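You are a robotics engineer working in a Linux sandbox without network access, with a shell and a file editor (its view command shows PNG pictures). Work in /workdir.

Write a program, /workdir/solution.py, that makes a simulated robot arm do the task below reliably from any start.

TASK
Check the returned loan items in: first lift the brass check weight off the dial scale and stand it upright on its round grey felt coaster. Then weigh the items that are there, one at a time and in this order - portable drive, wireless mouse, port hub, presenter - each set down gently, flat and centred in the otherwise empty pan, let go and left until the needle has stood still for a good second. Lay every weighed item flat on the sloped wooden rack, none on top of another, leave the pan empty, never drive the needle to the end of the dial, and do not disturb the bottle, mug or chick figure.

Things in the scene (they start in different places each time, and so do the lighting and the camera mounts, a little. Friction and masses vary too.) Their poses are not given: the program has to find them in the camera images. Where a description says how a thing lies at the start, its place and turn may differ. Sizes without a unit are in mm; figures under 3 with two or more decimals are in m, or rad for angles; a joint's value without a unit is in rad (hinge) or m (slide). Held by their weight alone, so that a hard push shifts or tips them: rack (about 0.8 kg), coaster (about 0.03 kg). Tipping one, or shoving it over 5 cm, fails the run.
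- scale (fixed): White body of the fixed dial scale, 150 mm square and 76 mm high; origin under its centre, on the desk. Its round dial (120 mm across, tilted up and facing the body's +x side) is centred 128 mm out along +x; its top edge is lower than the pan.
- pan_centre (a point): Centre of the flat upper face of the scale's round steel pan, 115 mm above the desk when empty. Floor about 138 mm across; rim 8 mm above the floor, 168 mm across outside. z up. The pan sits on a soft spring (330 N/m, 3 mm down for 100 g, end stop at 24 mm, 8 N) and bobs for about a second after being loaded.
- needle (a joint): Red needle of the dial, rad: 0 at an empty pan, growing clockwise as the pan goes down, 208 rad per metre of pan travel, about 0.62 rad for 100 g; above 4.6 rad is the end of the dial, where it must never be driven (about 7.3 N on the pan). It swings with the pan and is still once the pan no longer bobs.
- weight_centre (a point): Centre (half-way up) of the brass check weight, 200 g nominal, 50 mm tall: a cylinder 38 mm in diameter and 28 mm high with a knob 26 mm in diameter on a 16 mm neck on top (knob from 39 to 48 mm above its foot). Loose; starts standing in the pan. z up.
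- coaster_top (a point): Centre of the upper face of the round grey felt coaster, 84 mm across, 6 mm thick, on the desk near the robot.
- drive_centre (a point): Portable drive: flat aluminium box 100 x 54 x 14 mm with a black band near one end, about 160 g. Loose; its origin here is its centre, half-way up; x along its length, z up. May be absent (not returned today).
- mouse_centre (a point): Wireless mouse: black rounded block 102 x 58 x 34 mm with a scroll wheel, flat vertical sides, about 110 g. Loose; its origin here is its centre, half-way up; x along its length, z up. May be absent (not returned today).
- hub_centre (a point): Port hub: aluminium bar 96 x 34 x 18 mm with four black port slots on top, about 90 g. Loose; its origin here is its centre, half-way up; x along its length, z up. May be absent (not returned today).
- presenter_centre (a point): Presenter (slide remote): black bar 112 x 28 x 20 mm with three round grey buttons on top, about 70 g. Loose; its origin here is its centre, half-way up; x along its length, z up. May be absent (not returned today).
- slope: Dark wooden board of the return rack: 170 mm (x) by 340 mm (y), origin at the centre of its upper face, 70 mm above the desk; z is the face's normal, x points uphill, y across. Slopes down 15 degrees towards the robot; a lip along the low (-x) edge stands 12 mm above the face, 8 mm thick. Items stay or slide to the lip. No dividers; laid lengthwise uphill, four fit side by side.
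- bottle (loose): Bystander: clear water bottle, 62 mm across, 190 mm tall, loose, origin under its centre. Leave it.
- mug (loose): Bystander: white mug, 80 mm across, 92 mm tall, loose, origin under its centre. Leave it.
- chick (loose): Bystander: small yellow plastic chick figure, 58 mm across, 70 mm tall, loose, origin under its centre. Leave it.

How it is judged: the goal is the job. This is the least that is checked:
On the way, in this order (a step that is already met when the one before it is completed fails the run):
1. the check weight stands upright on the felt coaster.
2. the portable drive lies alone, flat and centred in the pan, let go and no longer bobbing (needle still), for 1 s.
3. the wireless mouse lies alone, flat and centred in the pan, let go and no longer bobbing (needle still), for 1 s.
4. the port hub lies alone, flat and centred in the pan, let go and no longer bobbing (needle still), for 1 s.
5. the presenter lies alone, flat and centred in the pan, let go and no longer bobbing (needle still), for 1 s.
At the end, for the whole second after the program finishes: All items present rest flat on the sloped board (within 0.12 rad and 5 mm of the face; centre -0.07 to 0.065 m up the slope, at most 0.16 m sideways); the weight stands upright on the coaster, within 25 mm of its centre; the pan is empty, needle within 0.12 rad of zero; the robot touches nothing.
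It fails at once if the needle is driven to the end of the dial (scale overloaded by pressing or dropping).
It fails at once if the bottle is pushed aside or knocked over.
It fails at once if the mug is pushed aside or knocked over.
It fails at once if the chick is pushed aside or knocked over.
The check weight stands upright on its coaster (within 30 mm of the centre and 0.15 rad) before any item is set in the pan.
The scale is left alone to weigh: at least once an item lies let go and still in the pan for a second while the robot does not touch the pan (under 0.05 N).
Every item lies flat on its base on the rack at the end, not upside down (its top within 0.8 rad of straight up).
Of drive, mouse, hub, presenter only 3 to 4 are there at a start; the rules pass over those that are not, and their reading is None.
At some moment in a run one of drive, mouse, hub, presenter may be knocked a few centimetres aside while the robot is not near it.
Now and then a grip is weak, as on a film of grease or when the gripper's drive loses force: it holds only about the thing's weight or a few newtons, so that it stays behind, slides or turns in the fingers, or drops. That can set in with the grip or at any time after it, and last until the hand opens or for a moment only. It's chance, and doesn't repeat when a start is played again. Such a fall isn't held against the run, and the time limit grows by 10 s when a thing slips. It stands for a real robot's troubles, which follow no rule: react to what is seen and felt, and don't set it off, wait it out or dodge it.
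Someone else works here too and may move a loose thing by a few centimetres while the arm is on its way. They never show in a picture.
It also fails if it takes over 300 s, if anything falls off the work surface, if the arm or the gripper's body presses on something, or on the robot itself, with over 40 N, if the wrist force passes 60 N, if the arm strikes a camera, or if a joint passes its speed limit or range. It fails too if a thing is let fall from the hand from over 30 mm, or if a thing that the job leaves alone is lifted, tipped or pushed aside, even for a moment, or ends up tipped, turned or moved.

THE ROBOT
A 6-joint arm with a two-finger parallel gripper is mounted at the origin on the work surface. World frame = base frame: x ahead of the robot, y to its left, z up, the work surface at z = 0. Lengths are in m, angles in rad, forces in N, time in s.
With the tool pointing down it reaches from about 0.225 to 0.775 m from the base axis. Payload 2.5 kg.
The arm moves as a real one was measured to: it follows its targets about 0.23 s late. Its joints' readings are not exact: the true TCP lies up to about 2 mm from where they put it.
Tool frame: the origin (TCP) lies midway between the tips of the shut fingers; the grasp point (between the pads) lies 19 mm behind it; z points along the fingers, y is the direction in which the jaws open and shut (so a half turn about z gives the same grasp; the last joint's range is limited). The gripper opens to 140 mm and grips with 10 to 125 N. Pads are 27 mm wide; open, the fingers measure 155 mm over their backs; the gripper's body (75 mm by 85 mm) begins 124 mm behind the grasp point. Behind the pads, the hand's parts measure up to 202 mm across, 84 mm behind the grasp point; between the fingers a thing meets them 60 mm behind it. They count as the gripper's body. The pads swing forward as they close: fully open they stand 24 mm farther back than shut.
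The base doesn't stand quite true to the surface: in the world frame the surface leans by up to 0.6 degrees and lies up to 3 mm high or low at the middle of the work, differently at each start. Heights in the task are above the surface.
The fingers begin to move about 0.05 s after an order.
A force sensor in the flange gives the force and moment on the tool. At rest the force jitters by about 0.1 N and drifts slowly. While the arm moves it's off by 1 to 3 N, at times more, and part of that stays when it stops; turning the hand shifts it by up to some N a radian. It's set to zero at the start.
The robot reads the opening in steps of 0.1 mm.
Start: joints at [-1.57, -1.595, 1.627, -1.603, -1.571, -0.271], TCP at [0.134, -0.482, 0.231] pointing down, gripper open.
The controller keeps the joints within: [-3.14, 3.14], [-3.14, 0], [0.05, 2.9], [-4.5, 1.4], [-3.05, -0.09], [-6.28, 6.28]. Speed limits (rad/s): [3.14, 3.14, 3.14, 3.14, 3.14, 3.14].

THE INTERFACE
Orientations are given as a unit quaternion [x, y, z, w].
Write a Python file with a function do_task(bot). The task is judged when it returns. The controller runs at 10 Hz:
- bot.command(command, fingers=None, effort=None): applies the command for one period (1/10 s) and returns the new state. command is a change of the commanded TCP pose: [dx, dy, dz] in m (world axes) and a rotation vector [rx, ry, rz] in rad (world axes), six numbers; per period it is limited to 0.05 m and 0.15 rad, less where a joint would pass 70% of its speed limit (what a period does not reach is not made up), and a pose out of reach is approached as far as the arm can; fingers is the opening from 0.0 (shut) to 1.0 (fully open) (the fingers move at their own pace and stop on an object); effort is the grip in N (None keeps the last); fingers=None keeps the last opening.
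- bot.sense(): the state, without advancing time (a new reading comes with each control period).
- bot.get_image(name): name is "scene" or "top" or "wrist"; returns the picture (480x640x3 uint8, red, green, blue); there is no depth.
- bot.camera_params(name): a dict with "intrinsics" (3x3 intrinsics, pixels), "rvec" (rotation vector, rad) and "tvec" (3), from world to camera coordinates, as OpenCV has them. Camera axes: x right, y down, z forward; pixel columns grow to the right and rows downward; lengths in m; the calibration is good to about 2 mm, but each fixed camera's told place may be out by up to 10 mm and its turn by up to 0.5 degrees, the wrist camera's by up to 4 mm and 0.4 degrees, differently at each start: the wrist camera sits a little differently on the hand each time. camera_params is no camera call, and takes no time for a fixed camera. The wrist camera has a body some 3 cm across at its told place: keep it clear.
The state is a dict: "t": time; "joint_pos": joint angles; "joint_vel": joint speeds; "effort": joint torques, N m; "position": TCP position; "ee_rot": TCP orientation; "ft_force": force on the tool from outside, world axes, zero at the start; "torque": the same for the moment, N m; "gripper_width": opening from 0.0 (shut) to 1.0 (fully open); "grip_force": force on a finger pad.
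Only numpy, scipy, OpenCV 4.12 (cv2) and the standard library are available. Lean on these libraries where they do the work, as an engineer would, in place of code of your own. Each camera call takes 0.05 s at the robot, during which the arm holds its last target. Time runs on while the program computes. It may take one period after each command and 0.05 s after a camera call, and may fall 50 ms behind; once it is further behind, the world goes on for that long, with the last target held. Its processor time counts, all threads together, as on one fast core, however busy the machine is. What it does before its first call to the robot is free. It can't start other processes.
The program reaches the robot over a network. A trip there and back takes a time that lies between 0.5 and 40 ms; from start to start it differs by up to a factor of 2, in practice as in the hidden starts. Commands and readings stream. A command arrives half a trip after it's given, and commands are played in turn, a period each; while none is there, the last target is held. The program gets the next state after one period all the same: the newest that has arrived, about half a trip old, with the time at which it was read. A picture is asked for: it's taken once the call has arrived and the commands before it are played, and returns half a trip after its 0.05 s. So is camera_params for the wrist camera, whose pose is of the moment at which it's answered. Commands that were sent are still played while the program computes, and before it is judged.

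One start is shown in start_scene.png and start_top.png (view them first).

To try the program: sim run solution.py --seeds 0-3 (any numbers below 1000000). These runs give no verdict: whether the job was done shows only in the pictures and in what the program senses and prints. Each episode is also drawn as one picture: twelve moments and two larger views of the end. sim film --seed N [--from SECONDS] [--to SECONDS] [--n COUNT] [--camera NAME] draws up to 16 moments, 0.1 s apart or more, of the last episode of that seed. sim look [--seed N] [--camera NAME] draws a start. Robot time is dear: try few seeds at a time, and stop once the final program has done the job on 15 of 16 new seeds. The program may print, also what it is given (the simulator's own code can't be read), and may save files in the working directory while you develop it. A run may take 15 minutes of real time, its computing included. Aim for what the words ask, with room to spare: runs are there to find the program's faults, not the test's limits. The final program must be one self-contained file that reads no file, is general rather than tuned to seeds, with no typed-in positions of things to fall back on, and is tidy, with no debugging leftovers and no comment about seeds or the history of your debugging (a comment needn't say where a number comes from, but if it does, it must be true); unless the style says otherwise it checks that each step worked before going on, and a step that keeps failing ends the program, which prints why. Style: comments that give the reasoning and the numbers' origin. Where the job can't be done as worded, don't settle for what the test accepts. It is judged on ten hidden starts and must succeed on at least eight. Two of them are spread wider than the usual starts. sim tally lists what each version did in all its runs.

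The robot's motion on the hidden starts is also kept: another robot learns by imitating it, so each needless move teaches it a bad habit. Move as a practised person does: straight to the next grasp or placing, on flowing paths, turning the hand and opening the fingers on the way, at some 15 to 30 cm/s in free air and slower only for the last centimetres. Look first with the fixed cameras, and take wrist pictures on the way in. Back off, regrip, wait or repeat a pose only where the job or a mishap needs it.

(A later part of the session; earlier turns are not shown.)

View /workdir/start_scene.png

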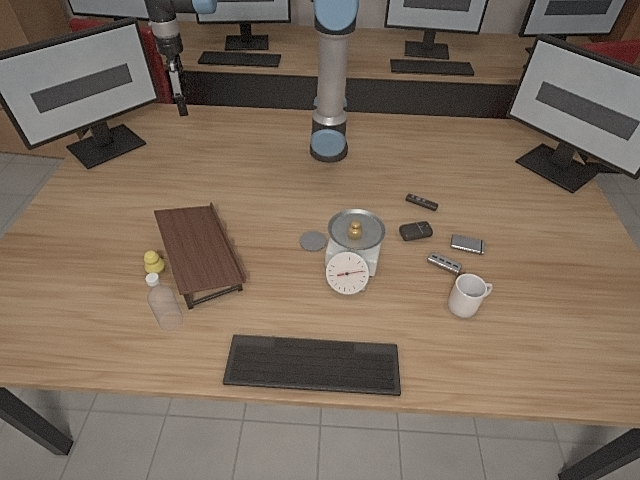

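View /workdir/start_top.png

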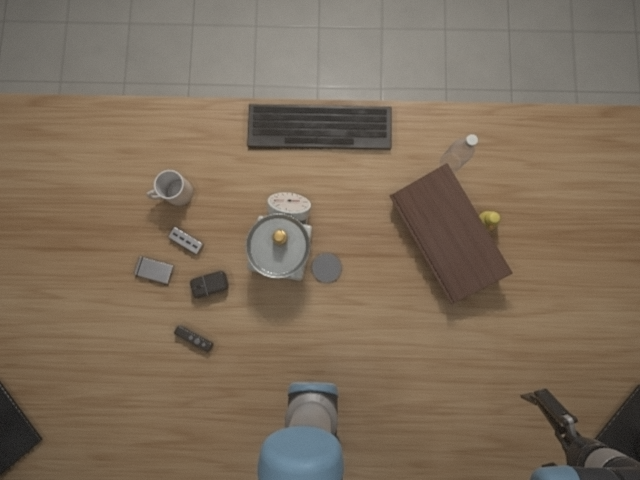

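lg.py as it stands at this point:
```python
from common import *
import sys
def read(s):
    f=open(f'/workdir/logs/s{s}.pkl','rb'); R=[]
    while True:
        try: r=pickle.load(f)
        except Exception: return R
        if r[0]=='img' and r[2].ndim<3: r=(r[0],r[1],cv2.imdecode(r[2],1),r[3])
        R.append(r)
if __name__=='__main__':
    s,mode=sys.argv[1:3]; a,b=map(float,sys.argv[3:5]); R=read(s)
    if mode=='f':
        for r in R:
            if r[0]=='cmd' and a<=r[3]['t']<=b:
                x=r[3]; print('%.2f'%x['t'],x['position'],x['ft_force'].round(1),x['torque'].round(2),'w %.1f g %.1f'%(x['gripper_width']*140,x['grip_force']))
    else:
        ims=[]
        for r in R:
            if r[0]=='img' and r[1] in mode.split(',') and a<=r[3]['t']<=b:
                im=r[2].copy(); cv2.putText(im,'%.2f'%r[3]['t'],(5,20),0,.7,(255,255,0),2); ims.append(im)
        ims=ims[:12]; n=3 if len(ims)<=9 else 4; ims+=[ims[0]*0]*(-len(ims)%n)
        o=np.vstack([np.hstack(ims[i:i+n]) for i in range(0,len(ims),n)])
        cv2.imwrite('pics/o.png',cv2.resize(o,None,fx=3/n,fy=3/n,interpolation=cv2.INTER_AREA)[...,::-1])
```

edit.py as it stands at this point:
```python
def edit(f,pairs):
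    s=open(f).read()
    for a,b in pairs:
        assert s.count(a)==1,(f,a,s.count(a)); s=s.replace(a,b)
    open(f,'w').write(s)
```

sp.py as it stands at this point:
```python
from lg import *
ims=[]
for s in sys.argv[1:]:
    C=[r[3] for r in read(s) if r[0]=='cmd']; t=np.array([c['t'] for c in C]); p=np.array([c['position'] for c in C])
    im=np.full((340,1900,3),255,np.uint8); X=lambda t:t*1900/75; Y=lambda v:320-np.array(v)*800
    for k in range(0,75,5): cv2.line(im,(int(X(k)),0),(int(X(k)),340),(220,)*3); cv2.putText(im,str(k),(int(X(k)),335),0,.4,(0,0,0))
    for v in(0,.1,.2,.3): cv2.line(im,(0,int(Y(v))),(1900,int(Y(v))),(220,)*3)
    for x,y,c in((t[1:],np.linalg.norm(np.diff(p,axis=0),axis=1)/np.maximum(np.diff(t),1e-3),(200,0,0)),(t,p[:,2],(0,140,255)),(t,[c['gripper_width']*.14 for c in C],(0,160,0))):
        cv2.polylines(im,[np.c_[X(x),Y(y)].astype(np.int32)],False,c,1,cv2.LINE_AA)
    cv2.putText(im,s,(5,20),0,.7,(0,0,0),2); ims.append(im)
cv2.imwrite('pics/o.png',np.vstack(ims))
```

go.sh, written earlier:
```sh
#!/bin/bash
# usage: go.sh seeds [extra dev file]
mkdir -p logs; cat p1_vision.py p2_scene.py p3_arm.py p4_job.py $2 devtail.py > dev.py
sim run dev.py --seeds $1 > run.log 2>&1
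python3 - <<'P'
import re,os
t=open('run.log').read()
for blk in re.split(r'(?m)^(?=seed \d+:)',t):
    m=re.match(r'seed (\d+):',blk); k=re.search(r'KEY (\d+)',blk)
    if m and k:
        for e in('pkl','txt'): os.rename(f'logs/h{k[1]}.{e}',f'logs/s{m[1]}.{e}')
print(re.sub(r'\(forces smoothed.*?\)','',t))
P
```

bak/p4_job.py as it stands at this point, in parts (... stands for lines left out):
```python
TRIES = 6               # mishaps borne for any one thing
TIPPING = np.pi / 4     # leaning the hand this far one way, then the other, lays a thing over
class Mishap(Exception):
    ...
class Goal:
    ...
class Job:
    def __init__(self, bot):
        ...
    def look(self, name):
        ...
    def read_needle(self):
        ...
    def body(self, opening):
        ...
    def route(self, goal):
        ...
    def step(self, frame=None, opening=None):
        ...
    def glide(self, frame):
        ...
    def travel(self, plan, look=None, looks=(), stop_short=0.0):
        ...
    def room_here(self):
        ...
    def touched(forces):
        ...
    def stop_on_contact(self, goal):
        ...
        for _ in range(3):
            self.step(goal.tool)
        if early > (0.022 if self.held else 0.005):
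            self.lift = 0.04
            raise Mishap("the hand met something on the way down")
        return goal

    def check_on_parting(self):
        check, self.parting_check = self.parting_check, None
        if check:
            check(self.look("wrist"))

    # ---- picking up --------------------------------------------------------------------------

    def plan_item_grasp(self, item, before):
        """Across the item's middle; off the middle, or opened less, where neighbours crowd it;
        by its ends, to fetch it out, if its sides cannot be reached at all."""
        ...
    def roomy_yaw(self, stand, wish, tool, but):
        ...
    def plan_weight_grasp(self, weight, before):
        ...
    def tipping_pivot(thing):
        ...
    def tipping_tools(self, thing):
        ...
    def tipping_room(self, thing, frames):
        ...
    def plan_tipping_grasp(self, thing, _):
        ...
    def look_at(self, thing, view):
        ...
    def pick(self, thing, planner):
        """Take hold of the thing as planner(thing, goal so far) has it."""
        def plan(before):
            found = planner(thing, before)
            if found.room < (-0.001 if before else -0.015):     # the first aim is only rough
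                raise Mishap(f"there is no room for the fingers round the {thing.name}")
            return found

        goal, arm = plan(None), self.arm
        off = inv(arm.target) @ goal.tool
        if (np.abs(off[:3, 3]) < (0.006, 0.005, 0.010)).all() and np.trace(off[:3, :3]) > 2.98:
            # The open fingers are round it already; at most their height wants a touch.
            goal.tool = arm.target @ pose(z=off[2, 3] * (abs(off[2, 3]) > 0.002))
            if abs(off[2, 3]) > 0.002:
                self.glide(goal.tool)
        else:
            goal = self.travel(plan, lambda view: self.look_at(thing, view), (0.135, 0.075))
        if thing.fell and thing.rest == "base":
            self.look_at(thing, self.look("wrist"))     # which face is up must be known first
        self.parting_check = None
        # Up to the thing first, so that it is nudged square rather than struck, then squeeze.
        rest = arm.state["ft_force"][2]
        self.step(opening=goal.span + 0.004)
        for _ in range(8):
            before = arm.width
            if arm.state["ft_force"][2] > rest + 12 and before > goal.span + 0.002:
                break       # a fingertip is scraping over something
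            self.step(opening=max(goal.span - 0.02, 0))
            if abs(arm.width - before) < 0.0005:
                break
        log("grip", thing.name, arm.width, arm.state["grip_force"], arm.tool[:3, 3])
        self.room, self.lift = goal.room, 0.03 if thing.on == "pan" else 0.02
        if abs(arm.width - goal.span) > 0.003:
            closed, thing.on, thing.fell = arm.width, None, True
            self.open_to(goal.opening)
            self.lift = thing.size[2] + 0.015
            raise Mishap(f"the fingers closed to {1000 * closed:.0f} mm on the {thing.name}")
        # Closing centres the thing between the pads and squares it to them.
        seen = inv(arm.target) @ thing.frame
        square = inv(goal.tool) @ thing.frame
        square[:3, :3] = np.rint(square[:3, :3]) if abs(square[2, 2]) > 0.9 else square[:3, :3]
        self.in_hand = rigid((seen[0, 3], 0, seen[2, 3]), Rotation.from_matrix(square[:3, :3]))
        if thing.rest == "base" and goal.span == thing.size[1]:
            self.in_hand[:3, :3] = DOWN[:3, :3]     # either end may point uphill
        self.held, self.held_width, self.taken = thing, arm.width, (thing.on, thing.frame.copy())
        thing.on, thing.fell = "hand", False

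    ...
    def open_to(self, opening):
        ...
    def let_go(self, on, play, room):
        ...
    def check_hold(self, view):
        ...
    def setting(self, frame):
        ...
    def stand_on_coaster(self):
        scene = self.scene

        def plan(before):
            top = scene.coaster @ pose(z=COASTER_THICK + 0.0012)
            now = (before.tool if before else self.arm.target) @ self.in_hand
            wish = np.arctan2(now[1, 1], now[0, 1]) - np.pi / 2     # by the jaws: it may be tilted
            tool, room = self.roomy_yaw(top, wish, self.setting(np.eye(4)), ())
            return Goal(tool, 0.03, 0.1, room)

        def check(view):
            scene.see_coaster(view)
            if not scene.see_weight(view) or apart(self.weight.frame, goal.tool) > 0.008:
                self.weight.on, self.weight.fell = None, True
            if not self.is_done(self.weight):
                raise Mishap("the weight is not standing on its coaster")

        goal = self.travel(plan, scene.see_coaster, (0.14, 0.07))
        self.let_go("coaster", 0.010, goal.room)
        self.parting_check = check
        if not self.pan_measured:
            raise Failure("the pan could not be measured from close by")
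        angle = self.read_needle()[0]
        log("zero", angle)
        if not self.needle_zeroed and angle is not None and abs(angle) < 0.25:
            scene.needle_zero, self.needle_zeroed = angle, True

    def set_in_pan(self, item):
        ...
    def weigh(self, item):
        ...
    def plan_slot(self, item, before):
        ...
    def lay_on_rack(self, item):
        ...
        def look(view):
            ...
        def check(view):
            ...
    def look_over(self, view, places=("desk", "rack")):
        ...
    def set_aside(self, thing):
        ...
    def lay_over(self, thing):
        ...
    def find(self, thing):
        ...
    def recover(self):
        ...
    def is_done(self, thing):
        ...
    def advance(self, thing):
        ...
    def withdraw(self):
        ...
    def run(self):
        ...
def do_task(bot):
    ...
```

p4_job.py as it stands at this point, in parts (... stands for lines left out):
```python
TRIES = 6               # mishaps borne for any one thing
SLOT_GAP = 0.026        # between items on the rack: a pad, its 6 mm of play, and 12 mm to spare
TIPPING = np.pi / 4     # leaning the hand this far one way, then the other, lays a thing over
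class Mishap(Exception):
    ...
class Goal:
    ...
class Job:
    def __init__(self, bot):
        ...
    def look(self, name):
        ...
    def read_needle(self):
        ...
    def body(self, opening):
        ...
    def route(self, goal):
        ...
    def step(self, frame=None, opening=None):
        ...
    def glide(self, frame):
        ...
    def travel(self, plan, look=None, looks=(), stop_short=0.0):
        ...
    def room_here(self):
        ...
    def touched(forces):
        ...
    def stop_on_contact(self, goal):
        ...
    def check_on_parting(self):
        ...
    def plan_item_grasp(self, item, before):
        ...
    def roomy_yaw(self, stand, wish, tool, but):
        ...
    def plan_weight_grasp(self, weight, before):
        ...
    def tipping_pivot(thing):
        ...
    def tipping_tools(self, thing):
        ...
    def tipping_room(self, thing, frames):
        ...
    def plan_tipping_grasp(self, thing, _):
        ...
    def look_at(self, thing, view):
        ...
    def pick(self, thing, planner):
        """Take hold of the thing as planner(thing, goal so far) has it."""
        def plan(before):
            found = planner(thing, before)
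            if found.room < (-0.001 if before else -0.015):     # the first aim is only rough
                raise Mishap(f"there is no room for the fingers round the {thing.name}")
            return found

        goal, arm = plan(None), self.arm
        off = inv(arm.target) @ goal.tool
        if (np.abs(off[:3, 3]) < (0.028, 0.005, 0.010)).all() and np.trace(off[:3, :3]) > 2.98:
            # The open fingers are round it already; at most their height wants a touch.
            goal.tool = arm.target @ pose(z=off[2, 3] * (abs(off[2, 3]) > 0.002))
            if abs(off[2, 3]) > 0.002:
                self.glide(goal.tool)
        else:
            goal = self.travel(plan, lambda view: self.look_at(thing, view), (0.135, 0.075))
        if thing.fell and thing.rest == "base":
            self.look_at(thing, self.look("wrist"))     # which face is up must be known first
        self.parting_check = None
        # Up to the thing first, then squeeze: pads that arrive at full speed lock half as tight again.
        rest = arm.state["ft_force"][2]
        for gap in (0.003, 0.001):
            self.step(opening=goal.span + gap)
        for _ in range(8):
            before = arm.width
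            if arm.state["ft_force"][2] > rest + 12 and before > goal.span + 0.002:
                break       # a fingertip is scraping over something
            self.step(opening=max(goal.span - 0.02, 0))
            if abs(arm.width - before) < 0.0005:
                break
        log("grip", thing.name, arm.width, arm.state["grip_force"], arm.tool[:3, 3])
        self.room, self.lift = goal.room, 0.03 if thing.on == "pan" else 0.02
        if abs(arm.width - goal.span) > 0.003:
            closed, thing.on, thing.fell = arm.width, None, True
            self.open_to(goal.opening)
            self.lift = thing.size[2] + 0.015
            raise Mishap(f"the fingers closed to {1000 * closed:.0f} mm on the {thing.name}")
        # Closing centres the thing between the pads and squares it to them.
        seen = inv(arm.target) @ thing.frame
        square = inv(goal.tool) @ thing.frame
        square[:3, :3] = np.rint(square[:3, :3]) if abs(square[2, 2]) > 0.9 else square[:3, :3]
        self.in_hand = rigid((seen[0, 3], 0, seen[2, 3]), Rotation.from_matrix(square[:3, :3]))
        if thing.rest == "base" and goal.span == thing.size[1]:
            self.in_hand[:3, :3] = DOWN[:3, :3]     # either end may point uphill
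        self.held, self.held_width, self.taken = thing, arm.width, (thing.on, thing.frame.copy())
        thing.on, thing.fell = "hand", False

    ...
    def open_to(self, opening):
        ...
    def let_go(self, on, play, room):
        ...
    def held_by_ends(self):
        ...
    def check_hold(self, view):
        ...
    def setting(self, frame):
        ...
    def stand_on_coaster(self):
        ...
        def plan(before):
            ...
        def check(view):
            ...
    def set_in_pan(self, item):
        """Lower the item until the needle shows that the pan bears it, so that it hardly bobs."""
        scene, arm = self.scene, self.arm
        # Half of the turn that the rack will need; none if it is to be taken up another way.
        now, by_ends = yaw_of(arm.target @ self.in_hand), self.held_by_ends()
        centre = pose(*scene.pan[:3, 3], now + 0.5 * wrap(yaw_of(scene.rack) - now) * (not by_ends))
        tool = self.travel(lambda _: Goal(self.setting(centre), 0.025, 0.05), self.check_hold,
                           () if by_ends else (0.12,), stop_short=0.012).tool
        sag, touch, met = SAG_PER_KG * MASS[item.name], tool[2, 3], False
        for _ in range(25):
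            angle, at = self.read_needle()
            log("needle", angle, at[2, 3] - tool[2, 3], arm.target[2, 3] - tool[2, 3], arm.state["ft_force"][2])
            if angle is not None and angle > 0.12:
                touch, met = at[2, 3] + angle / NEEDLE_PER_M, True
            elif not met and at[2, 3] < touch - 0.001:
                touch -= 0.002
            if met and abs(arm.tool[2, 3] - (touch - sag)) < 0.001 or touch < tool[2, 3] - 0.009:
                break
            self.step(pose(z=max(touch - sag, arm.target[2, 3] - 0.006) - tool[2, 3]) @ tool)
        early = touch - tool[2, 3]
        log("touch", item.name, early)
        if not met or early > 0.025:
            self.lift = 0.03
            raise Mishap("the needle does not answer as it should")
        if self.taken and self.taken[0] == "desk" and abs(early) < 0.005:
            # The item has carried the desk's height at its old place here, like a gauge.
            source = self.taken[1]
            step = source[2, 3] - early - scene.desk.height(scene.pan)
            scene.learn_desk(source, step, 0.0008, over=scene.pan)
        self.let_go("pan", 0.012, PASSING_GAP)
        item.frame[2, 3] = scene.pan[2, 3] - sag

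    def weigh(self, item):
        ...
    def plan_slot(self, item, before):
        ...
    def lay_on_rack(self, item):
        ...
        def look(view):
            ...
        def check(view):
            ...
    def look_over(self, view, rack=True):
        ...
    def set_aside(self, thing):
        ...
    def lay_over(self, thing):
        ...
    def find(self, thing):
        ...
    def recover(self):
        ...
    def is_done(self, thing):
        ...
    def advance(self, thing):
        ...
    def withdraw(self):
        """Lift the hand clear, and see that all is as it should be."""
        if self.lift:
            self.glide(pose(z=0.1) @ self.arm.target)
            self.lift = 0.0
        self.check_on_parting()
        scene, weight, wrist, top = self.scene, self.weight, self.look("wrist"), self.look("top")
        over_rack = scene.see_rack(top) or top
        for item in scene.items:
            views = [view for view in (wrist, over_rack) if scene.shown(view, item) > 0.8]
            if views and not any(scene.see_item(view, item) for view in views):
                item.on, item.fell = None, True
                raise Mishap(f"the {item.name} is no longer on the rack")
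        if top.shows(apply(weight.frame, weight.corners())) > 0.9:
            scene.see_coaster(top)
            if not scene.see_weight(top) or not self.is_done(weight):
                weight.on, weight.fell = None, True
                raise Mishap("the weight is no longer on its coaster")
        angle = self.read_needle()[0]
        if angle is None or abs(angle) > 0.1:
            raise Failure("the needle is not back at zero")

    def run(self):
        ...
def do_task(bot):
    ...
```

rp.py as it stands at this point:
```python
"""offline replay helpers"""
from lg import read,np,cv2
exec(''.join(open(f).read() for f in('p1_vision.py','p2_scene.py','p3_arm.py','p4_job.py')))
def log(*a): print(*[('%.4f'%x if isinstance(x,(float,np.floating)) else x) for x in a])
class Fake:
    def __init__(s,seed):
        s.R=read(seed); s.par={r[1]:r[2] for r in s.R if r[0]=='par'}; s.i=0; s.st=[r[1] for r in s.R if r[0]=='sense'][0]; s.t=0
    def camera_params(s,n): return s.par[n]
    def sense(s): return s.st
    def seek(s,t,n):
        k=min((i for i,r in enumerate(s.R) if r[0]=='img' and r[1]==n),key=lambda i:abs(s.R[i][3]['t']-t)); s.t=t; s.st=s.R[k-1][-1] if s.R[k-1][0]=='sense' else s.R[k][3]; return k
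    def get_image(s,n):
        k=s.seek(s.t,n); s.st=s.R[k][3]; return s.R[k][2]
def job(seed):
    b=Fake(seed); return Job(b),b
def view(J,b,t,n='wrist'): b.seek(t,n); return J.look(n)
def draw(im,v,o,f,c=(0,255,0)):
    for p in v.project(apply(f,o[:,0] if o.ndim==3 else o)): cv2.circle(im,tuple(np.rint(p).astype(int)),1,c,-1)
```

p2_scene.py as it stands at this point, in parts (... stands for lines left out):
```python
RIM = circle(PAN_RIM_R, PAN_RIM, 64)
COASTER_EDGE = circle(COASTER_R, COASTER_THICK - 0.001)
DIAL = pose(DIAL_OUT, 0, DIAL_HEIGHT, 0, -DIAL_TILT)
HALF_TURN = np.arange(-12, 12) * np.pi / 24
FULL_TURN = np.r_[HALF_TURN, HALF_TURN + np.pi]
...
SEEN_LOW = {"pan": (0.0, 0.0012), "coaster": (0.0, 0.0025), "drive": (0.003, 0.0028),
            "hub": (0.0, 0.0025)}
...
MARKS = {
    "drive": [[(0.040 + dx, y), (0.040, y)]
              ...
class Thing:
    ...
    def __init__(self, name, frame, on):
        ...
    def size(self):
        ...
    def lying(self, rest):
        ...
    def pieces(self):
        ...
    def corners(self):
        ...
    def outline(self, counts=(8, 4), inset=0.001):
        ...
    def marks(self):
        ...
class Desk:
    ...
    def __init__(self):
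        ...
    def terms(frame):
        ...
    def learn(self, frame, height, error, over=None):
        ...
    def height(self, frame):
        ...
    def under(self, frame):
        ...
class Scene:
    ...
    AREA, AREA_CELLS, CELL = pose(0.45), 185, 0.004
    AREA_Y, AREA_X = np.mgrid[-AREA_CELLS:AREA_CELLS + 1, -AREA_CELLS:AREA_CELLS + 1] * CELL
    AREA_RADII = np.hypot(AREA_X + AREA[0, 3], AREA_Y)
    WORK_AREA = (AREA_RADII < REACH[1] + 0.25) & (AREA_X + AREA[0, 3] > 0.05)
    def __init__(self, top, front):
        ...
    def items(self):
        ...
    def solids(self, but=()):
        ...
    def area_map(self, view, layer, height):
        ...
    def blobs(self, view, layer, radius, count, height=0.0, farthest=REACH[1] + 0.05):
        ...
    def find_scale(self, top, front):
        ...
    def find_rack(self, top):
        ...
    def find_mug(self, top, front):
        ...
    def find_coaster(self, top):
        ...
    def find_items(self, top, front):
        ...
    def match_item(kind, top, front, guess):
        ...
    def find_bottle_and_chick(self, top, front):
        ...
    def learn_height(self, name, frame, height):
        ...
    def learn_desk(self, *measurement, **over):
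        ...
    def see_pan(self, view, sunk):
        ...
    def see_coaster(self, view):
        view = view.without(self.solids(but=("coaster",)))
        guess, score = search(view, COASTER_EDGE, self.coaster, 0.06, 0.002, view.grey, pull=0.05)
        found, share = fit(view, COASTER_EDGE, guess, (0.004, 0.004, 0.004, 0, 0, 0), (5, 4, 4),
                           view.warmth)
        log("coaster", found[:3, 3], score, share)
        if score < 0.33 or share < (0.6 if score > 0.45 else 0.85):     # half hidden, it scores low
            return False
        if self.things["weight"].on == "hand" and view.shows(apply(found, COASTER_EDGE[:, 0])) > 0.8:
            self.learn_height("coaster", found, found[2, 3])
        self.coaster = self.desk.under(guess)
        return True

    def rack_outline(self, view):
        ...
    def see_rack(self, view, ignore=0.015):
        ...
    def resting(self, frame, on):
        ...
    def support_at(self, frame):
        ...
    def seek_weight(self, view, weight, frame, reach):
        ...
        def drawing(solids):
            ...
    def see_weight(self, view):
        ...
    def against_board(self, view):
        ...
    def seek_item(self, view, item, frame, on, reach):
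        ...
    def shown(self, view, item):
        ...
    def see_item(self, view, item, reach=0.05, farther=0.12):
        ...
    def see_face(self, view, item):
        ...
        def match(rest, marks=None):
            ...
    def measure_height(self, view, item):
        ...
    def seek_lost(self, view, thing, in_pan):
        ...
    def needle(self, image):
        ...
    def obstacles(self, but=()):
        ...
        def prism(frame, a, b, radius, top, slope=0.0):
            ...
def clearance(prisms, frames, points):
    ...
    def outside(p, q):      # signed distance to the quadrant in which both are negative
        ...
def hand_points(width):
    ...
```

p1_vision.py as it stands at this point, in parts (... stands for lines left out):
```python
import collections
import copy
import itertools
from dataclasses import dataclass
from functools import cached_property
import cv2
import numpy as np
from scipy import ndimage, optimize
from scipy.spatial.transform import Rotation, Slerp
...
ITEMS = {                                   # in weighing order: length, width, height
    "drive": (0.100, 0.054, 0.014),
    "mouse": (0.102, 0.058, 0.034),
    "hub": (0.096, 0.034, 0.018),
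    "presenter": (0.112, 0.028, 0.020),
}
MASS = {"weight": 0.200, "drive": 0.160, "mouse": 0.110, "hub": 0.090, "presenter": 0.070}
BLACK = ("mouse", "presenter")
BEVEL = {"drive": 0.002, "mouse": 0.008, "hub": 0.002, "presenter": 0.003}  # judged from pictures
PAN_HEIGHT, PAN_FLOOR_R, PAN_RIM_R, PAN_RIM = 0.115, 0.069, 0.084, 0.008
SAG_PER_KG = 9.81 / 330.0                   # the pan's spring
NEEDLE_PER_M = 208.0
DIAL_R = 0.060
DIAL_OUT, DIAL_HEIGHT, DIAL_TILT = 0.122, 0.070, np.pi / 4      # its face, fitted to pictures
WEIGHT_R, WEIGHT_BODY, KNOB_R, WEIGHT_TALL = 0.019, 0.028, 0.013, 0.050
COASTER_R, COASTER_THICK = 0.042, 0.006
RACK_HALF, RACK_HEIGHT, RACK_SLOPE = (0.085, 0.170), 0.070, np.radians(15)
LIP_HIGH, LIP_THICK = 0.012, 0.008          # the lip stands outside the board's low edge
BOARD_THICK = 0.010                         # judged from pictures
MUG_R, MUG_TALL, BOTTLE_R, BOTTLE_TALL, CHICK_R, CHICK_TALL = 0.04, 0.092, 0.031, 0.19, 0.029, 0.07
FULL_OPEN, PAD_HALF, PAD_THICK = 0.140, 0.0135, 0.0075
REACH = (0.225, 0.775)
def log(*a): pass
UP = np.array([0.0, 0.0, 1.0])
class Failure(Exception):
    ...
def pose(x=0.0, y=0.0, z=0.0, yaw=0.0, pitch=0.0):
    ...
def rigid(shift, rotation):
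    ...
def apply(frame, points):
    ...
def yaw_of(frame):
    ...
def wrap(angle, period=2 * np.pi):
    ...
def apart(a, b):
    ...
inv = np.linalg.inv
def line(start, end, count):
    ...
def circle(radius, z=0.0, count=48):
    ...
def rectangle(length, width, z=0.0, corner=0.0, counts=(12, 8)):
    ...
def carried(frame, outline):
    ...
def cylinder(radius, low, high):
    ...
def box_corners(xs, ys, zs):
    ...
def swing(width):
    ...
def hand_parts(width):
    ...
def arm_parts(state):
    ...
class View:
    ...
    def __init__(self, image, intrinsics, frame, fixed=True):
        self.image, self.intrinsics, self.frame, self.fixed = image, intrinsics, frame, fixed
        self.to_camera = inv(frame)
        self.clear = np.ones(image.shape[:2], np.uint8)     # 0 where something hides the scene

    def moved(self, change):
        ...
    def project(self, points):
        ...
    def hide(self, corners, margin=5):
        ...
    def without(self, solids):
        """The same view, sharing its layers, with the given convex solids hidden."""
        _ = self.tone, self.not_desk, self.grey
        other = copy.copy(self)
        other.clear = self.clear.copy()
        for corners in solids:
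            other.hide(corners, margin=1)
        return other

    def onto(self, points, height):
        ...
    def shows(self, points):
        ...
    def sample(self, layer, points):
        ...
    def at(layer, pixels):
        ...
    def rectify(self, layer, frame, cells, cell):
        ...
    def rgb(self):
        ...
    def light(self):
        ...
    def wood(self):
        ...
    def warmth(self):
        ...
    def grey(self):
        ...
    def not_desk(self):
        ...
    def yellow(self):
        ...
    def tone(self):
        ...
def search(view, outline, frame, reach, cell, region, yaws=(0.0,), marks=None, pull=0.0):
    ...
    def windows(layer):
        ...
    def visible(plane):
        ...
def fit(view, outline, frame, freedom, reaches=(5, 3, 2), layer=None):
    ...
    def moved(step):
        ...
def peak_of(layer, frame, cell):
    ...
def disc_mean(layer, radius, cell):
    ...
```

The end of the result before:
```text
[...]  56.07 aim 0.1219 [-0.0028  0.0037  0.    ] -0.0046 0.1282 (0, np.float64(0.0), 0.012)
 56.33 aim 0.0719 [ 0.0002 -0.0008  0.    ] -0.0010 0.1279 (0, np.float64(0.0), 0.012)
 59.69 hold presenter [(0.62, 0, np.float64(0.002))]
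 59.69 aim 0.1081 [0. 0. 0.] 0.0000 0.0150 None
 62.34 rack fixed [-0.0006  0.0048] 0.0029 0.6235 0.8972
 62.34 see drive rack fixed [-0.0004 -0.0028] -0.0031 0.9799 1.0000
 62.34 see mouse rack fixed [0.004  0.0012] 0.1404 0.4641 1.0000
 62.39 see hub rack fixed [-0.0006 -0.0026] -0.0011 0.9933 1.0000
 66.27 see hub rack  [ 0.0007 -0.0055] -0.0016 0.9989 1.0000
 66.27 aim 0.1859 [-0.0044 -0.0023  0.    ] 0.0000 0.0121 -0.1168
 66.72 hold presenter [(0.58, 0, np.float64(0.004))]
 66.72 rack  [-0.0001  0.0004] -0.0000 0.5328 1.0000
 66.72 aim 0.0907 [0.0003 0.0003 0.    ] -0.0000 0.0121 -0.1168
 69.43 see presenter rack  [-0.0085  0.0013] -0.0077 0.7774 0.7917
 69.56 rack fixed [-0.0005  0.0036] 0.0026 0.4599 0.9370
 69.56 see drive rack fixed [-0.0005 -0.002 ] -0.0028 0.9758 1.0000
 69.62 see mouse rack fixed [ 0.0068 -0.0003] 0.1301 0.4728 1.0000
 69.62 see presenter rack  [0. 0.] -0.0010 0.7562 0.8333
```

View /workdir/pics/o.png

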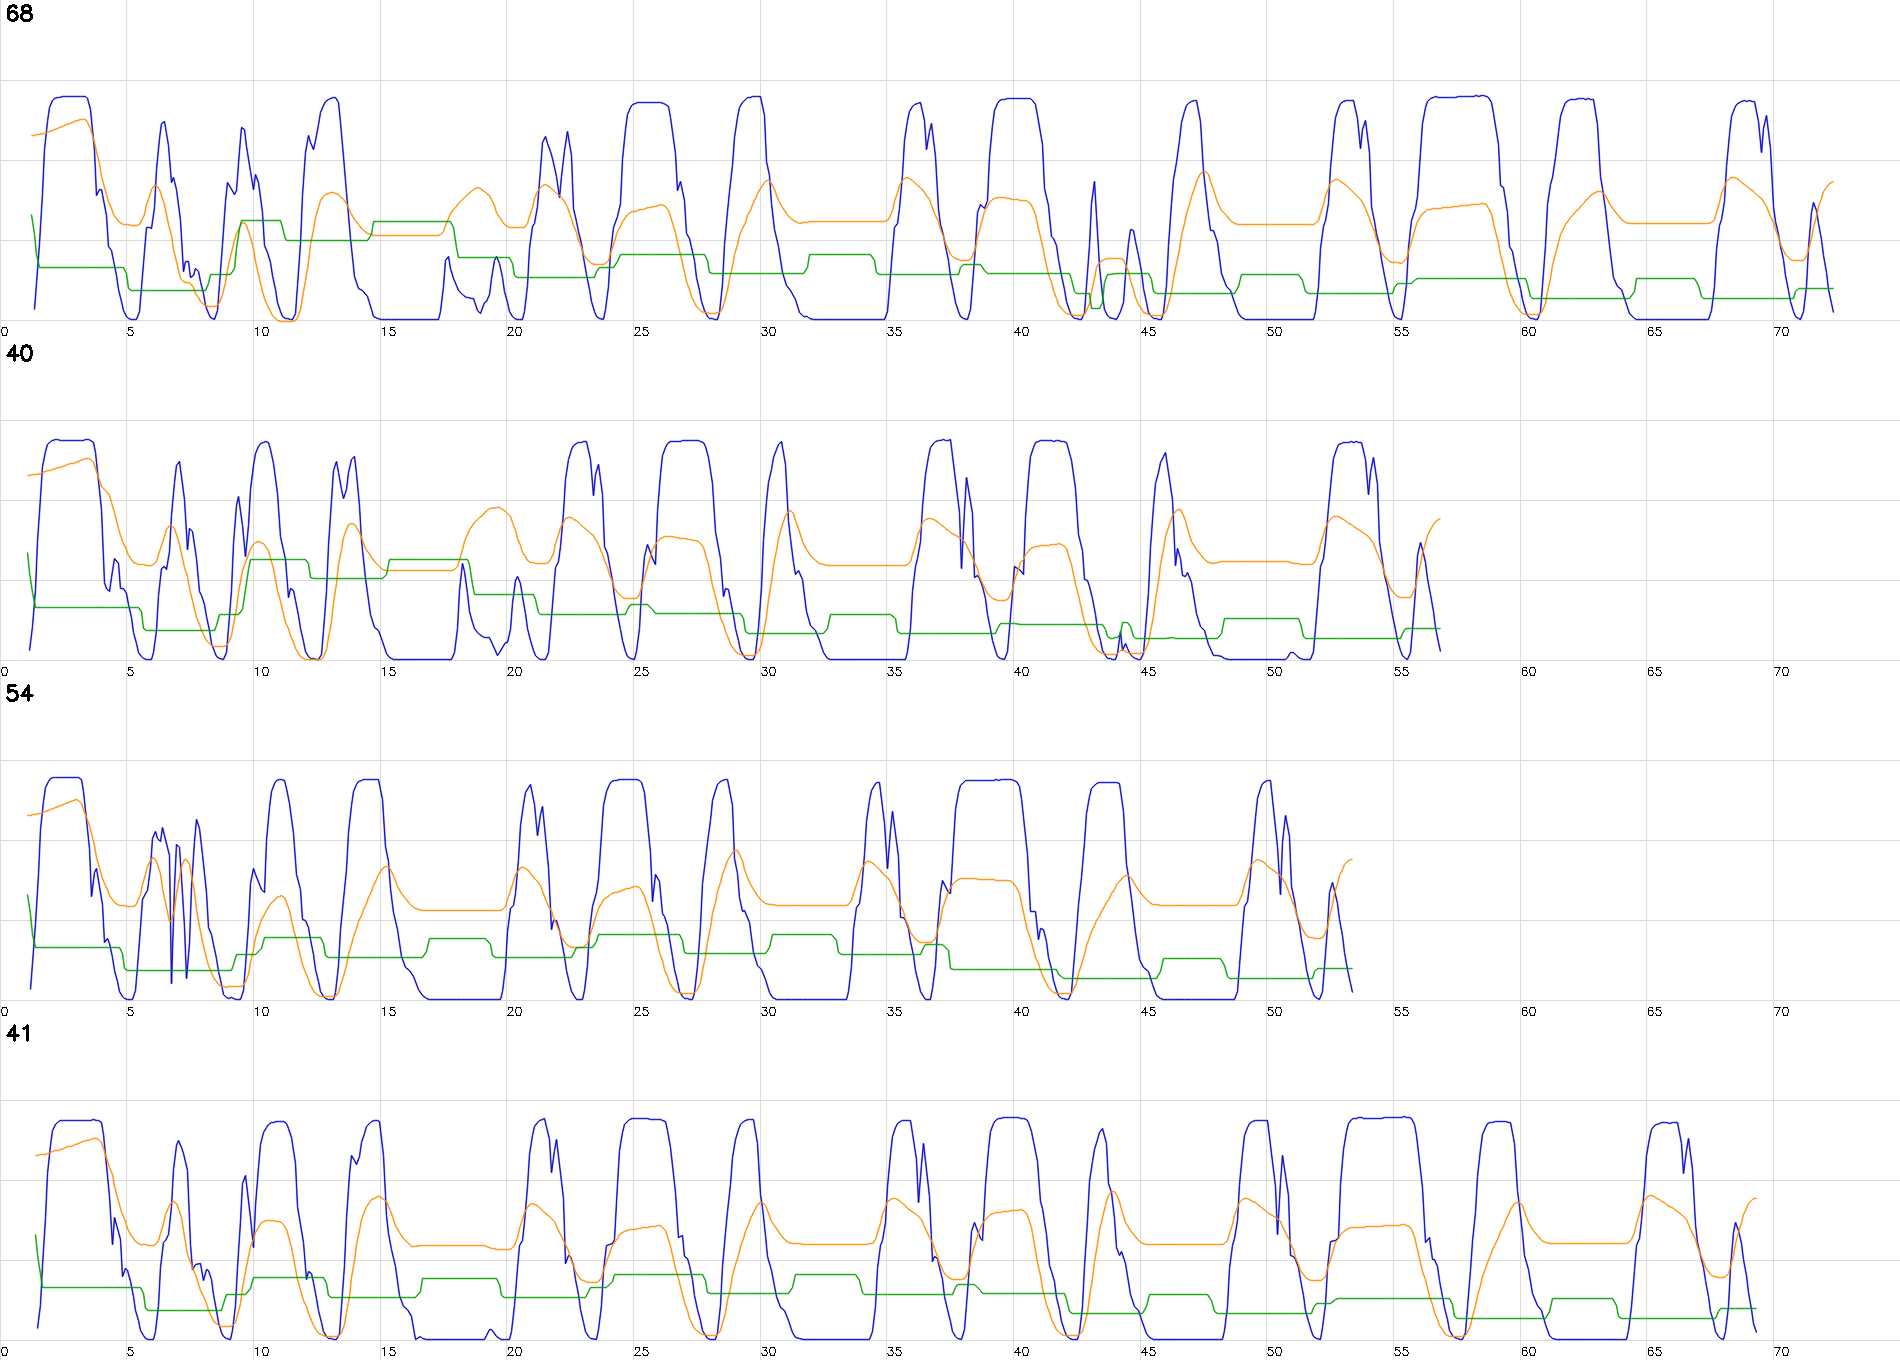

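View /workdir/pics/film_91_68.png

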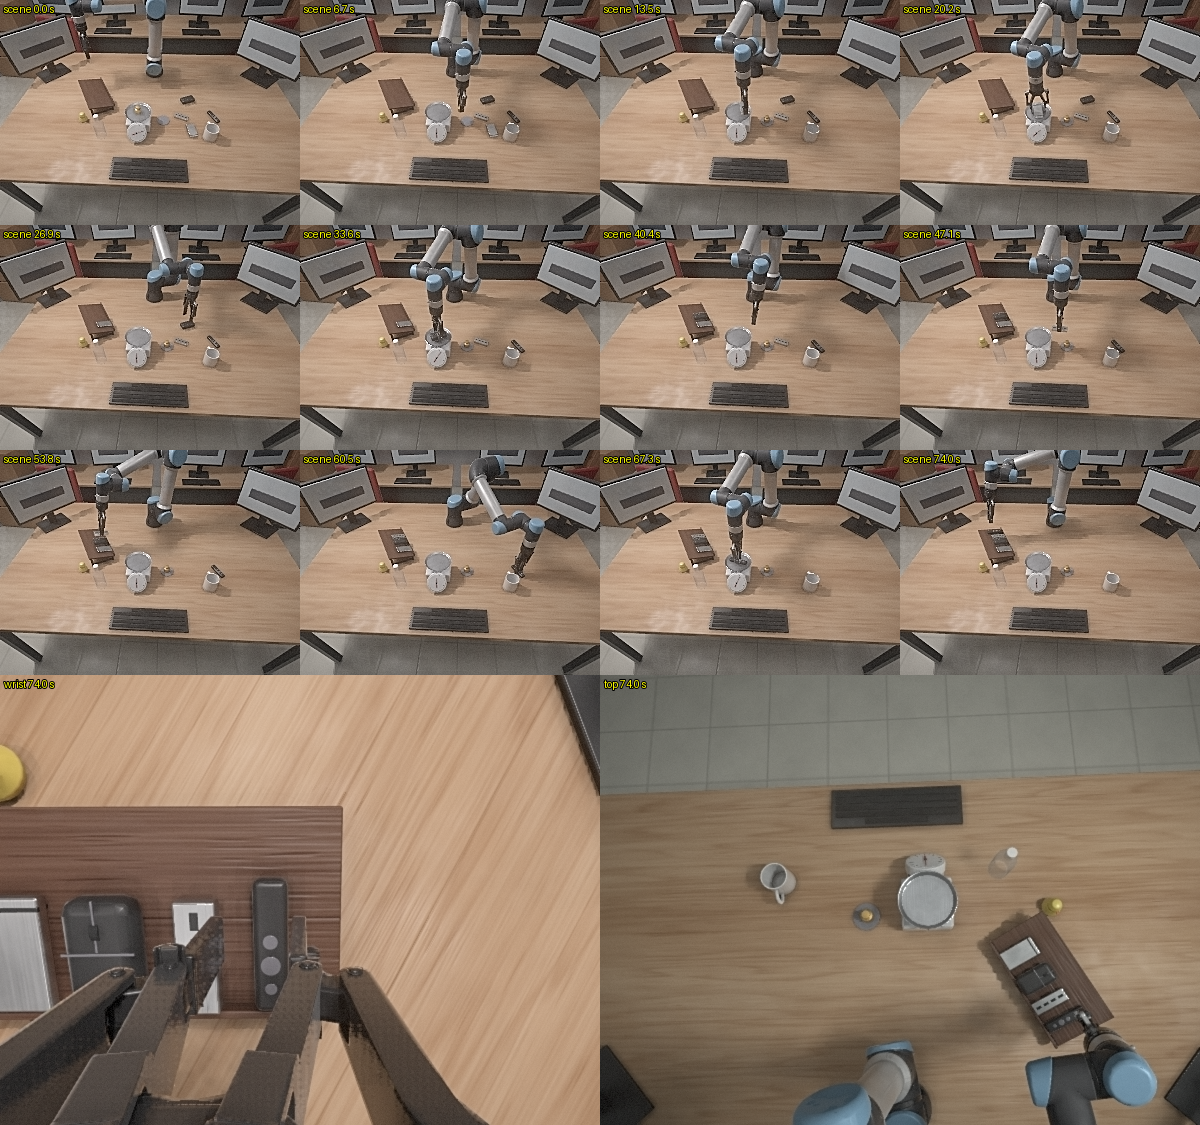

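```bash
cd /workdir && cat > gaps.py <<'E'
from lg import *
for s in sys.argv[1:]:
    R=[r for r in read(s) if r[0] in('cmd','img')]; out=[]; last=None; n=''
    for r in R:
        if r[0]=='img': n+=r[1][0]; continue
        c=r[3]
        if last is not None and c['t']-last['t']>.185: out.append('%.1f%s:%.2f@%.2f'%(last['t'],n,c['t']-last['t']-.1,np.linalg.norm(last['_c'][:3])*10))
        last=dict(c,_c=np.array(r[1])); n=''
    print(s,*out)
E
python3 gaps.py 41 54 40; sed -n '/def travel/,/def room_here/p' p4_job.py
```

```text
41 4.1w:0.13@0.20 4.5w:0.12@0.14 7.7w:0.12@0.14 9.7w:0.11@0.17 11.8w:0.12@0.13 17.2sw:0.24@0.00 17.5st:0.18@0.00 22.0w:0.15@0.20 23.3t:0.12@0.00 23.9w:0.12@0.20 26.5w:0.11@0.22 31.9sw:0.13@0.00 32.1st:0.12@0.00 35.9w:0.12@0.28 36.5w:0.14@0.20 38.5w:0.13@0.20 45.9sw:0.25@0.00 46.2st:0.24@0.00 50.0w:0.19@0.28 50.6w:0.12@0.19 52.5w:0.12@0.20 55.9w:0.13@0.24 61.8sw:0.29@0.00 62.1st:0.25@0.00
54 3.3w:0.12@0.21 3.8w:0.12@0.12 6.4w:0.14@0.26 10.1w:0.12@0.22 17.4sw:0.22@0.00 17.8st:0.18@0.00 21.4w:0.15@0.18 22.8t:0.12@0.00 25.4w:0.13@0.22 31.0sw:0.18@0.00 31.3st:0.18@0.00 34.7w:0.13@0.27 35.2w:0.12@0.19 37.2w:0.11@0.20 40.3w:0.15@0.24 40.7w:0.12@0.14 46.4sw:0.24@0.00 46.7st:0.17@0.00 50.1w:0.19@0.28
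40 3.8w:0.13@0.21 7.1w:0.12@0.24 11.1w:0.12@0.14 15.9sw:0.24@0.00 16.2st:0.19@0.00 19.3w:0.18@0.03 19.7w:0.12@0.04 25.5w:0.12@0.19 28.2w:0.12@0.14 33.3sw:0.23@0.00 33.6st:0.13@0.00 37.5w:0.23@0.28 38.2w:0.13@0.19 40.0w:0.14@0.18 46.0w:0.16@0.26 48.8sw:0.13@0.00 49.0st:0.13@0.00
    def travel(self, plan, look=None, looks=(), stop_short=0.0):
        """Go to plan()'s goal, and return it. At each of the distances `looks` from the goal a
        wrist picture is handed to look() and the goal planned anew, without stopping.

        With `stop_short` the hand is left still moving, that far from the goal.
        """
        arm, goal, looks = self.arm, plan(None), list(looks)
        path, risen = self.route(goal), arm.target[2, 3] + self.lift - 0.004
        forces, opening = [], arm.opening
        while path:
            frame = path.pop(0)
            if len(path) < 8 and separation(frame, goal.tool) < stop_short:
                return goal
            if self.lift and (arm.tool[2, 3] > risen or apart(arm.tool, frame) > 0.06):
                self.lift, self.room = 0.0, PASSING_GAP
                self.check_on_parting()
            if not (self.held or self.lift or opening == goal.opening) and (
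                    separation(arm.tool, goal.tool) < 0.15
                    or clearance(self.scene.obstacles(), arm.tool, hand_points(goal.opening))[0] > 0.008):
                opening = goal.opening
            self.step(frame, opening)
            distance = separation(arm.tool, goal.tool)
            forces.append(arm.state["ft_force"][2])
            if len(path) < 10 and not self.lift and distance < 0.05 and self.touched(forces):
                return self.stop_on_contact(goal)
            fingers_still = self.held or abs(arm.width - arm.opening) < 0.003
            if looks and distance < looks[0] and fingers_still and not self.lift:
                looks = [d for d in looks[1:] if d < distance - 0.02]
                look(self.look("wrist"))
                old, goal = goal, plan(goal)
                shift, turn = goal.tool[:3, 3] - old.tool[:3, 3], turn_between(old.tool, goal.tool)
                log("aim", distance, shift, turn[2], goal.room, goal.choice)
                if (np.linalg.norm(shift) + 0.06 * np.linalg.norm(turn) < 0.12 * distance
                        and goal.span == old.span and len(path) > 3):
                    # A small correction is faded in over the first half of what is left.
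                    for i, frame in enumerate(path):
                        share = smooth((i + 1) / (len(path) // 2))
                        frame[:3, 3] += share * shift
                        frame[:3, :3] = Rotation.from_rotvec(share * turn).as_matrix() @ frame[:3, :3]
                else:
                    self.room = self.room_here()
                    path = self.route(goal)
        # The arm trails its targets by 0.23 s: let it arrive.
        for wait in range(16):
            if separation(arm.tool, goal.tool) < 0.0015:
                return goal
            if wait == 8:       # a command was cut short, and the difference is not made up
                arm.target = arm.tool
            self.step(goal.tool)
            forces.append(arm.state["ft_force"][2])
            if self.touched(forces):
                return self.stop_on_contact(goal)
        arm.target = arm.tool
        raise Mishap("the arm does not reach its goal")

    def room_here(self):
```

```bash
cd /workdir && python3 - <<'E'
from edit import edit
s=open('p4_job.py').read()
a=s.index("        arm, goal, looks = self.arm, plan(None), list(looks)"); b=s.index("    def room_here")
s=s[:a]+'''        arm, goal = self.arm, plan(None)
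        path, risen = self.route(goal), arm.target[2, 3] + self.lift - 0.004
        forces, opening, view = [], arm.opening, None
        while path:
            frame, parting = path.pop(0), None
            if len(path) < 8 and separation(frame, goal.tool) < stop_short:
                return goal
            if self.lift and (arm.tool[2, 3] > risen or apart(arm.tool, frame) > 0.06):
                self.lift, self.room = 0.0, PASSING_GAP
                parting = self.parting_check and self.look("wrist")
            if not (self.held or self.lift or opening == goal.opening) and (
                    separation(arm.tool, goal.tool) < 0.15
                    or clearance(self.scene.obstacles(), arm.tool,
                                 hand_points(goal.opening))[0] > 0.008):
                opening = goal.opening
            self.step(frame, opening)
            if parting:
                self.check_on_parting(parting)
            distance = separation(arm.tool, goal.tool)
            forces.append(arm.state["ft_force"][2])
            if len(path) < 10 and not self.lift and distance < 0.05 and self.touched(forces):
                return self.stop_on_contact(goal)
            fingers_still = self.held or abs(arm.width - arm.opening) < 0.003
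            if not view and looks and distance < looks[0] and fingers_still and not self.lift:
                looks = [d for d in looks[1:] if d < distance - 0.02]
                view = self.look("wrist")
                if distance > 0.11:     # no hurry: working on it a period later spares a halt
                    continue
            if view:
                look(view)
                old, goal, view = goal, plan(goal), None
                path = self.redirect(path, old, goal)
        return self.arrive(goal, forces)

    def redirect(self, path, old, goal):
        """Fade a small change of goal in over half of what is left; route a large one anew."""
        shift, turn = goal.tool[:3, 3] - old.tool[:3, 3], turn_between(old.tool, goal.tool)
        log("aim", separation(self.arm.tool, old.tool), shift, turn[2], goal.room, goal.choice)
        change = np.linalg.norm(shift) + 0.06 * np.linalg.norm(turn)
        if (change > 0.12 * separation(self.pictured, old.tool) or goal.span != old.span
                or len(path) < 4):
            self.room = self.room_here()
            return self.route(goal)
        for i, frame in enumerate(path):
            share = smooth((i + 1) / (len(path) // 2))
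            frame[:3, 3] += share * shift
            frame[:3, :3] = Rotation.from_rotvec(share * turn).as_matrix() @ frame[:3, :3]
        return path

    def arrive(self, goal, forces):
        """The arm trails its targets by 0.23 s: let it get there."""
        arm = self.arm
        for wait in range(16):
            if separation(arm.tool, goal.tool) < 0.0015:
                return goal
            if wait == 8:       # a command was cut short, and the difference is not made up
                arm.target = arm.tool
            self.step(goal.tool)
            forces.append(arm.state["ft_force"][2])
            if self.touched(forces):
                return self.stop_on_contact(goal)
        arm.target = arm.tool
        raise Mishap("the arm does not reach its goal")

'''+s[b:]
open('p4_job.py','w').write(s)
edit('p4_job.py',[('''    def check_on_parting(self):
        check, self.parting_check = self.parting_check, None
        if check:
            check(self.look("wrist"))
''','''    def check_on_parting(self, view):
        check, self.parting_check = self.parting_check, None
        if check:
            check(view)
'''),
('''        self.check_on_parting()
        scene, weight, wrist, top = self.scene, self.weight, self.look("wrist"), self.look("top")
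''','''        scene, weight, wrist, top = self.scene, self.weight, self.look("wrist"), self.look("top")
        self.check_on_parting(wrist)
'''),
('''        goal = self.travel(plan, scene.see_coaster, (0.14, 0.07))
''','''        scene.see_coaster(self.look("top"))     # it may have been moved since the survey
        goal = self.travel(plan, scene.see_coaster, (0.15, 0.07))
'''),
('''(0.135, 0.075))''','''(0.145, 0.075))'''),
('''() if by_ends else (0.12,)''','''() if by_ends else (0.135,)'''),
('''pads that arrive at full speed lock half as tight again.''','''pads that arrive at full speed lock tighter.'''),
])
edit('p2_scene.py',[('''        if score < 0.33 or share < (0.6 if score > 0.45 else 0.85):     # half hidden, it scores low
            return False
        if self.things["weight"].on == "hand" and view.shows(apply(found, COASTER_EDGE[:, 0])) > 0.8:
''','''        # Half hidden it scores low, and then the edge that does show must fit all the better.
        if score < (0.5 if view.fixed else 0.33) or share < (0.6 if score > 0.45 else 0.85):
            return False
        if (not view.fixed and self.things["weight"].on == "hand"
                and view.shows(apply(found, COASTER_EDGE[:, 0])) > 0.8):
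''')])
edit('p1_vision.py',[('''        _ = self.tone, self.not_desk, self.grey
''',''),('''# 0 where something hides the scene
''','''# 0 where something hides the scene
        _ = self.tone, self.not_desk, self.grey     # worked out now, for all copies to share
'''),(''', sharing its layers, with''',''', with''')])
E
cat > drop.py <<'E'

# dev only: open the fingers for a moment in mid-carry, to exercise the recovery from a real fall
_step=Job.step; _n=collections.Counter()
def step(self,frame=None,opening=None):
    h=self.held; a=self.arm
    if h and not self.lift:
        key=(h.name,h.grams is not None); _n[key]+=1
        if (key,_n[key]) in ((("hub",False),4),(("presenter",True),11),(("weight",False),5)):
            log("STAGED DROP",key,a.tool[:3,3]); keep=a.opening
            a.step(frame,self.held_width+0.006); a.step(frame); a.opening=keep; opening=keep
    _step(self,frame,opening)
Job.step=step
E
./go.sh 54,53 | cut -c1-220; python3 gaps.py 54 53;  python3 sp.py 54 53; ./go.sh 47 drop.py | cut -c1-220
```

View /workdir/pics/o.png

```text
seed 54: ran (55.2 s, 0.84 s of it while the program computed)
  peaks : {'wrist_N': 26.19, 'joint_speed': 0.37}; upsets: ['coaster was moved 30 mm at 4.0 s', 'drive knocked at 28.8 s']
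  printed:
    KEY 17962560
    the weight is not standing on its coaster
    drive: 151 g
    mouse: 130 g
    presenter: 60 g
    All items are weighed and on the rack.
seed 53: ran (73.01 s, 1.28 s of it while the program computed)
  peaks : {'wrist_N': 10.75, 'joint_speed': 0.38}; upsets: ['hub knocked at 56.0 s']
  printed:
    KEY 17849612
    drive: 172 g
    mouse: 116 g
    hub: 100 g
    presenter: 69 g
    All items are weighed and on the rack.
seed 53 drawn, picture: /workdir/pics/film_93_53.png
seed 54 drawn, picture: /workdir/pics/film_93_54.png
2 run

54 10.6sw:0.18@0.00 18.0sw:0.13@0.00 18.2st:0.13@0.00 31.4sw:0.13@0.00 31.6st:0.12@0.00 46.8sw:0.13@0.00 47.0st:0.13@0.00
53 17.3sw:0.12@0.00 17.5st:0.18@0.00 33.1sw:0.12@0.00 33.3st:0.17@0.00 48.0sw:0.13@0.00 48.2st:0.18@0.00 52.9w:0.13@0.19 58.4w:0.13@0.12 63.3sw:0.12@0.00 63.5st:0.17@0.00
seed 47: ran (77.74 s, 0.67 s of it while the program computed)
  peaks : {'wrist_N': 13.08, 'joint_speed': 0.41}; upsets: ['drive knocked at 59.5 s']
  printed:
    KEY 17580116
    the weight slipped in the fingers
    drive: 137 g
    mouse: 137 g
    the arm does not reach its goal
    the arm does not reach its goal
    the arm does not reach its goal
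    the arm does not reach its goal
    the arm does not reach its goal
    the arm does not reach its goal
    the arm does not reach its goal
    Stopped: it keeps going wrong: the arm does not reach its goal.
seed 47 drawn, picture: /workdir/pics/film_94_47.png
1 run
```

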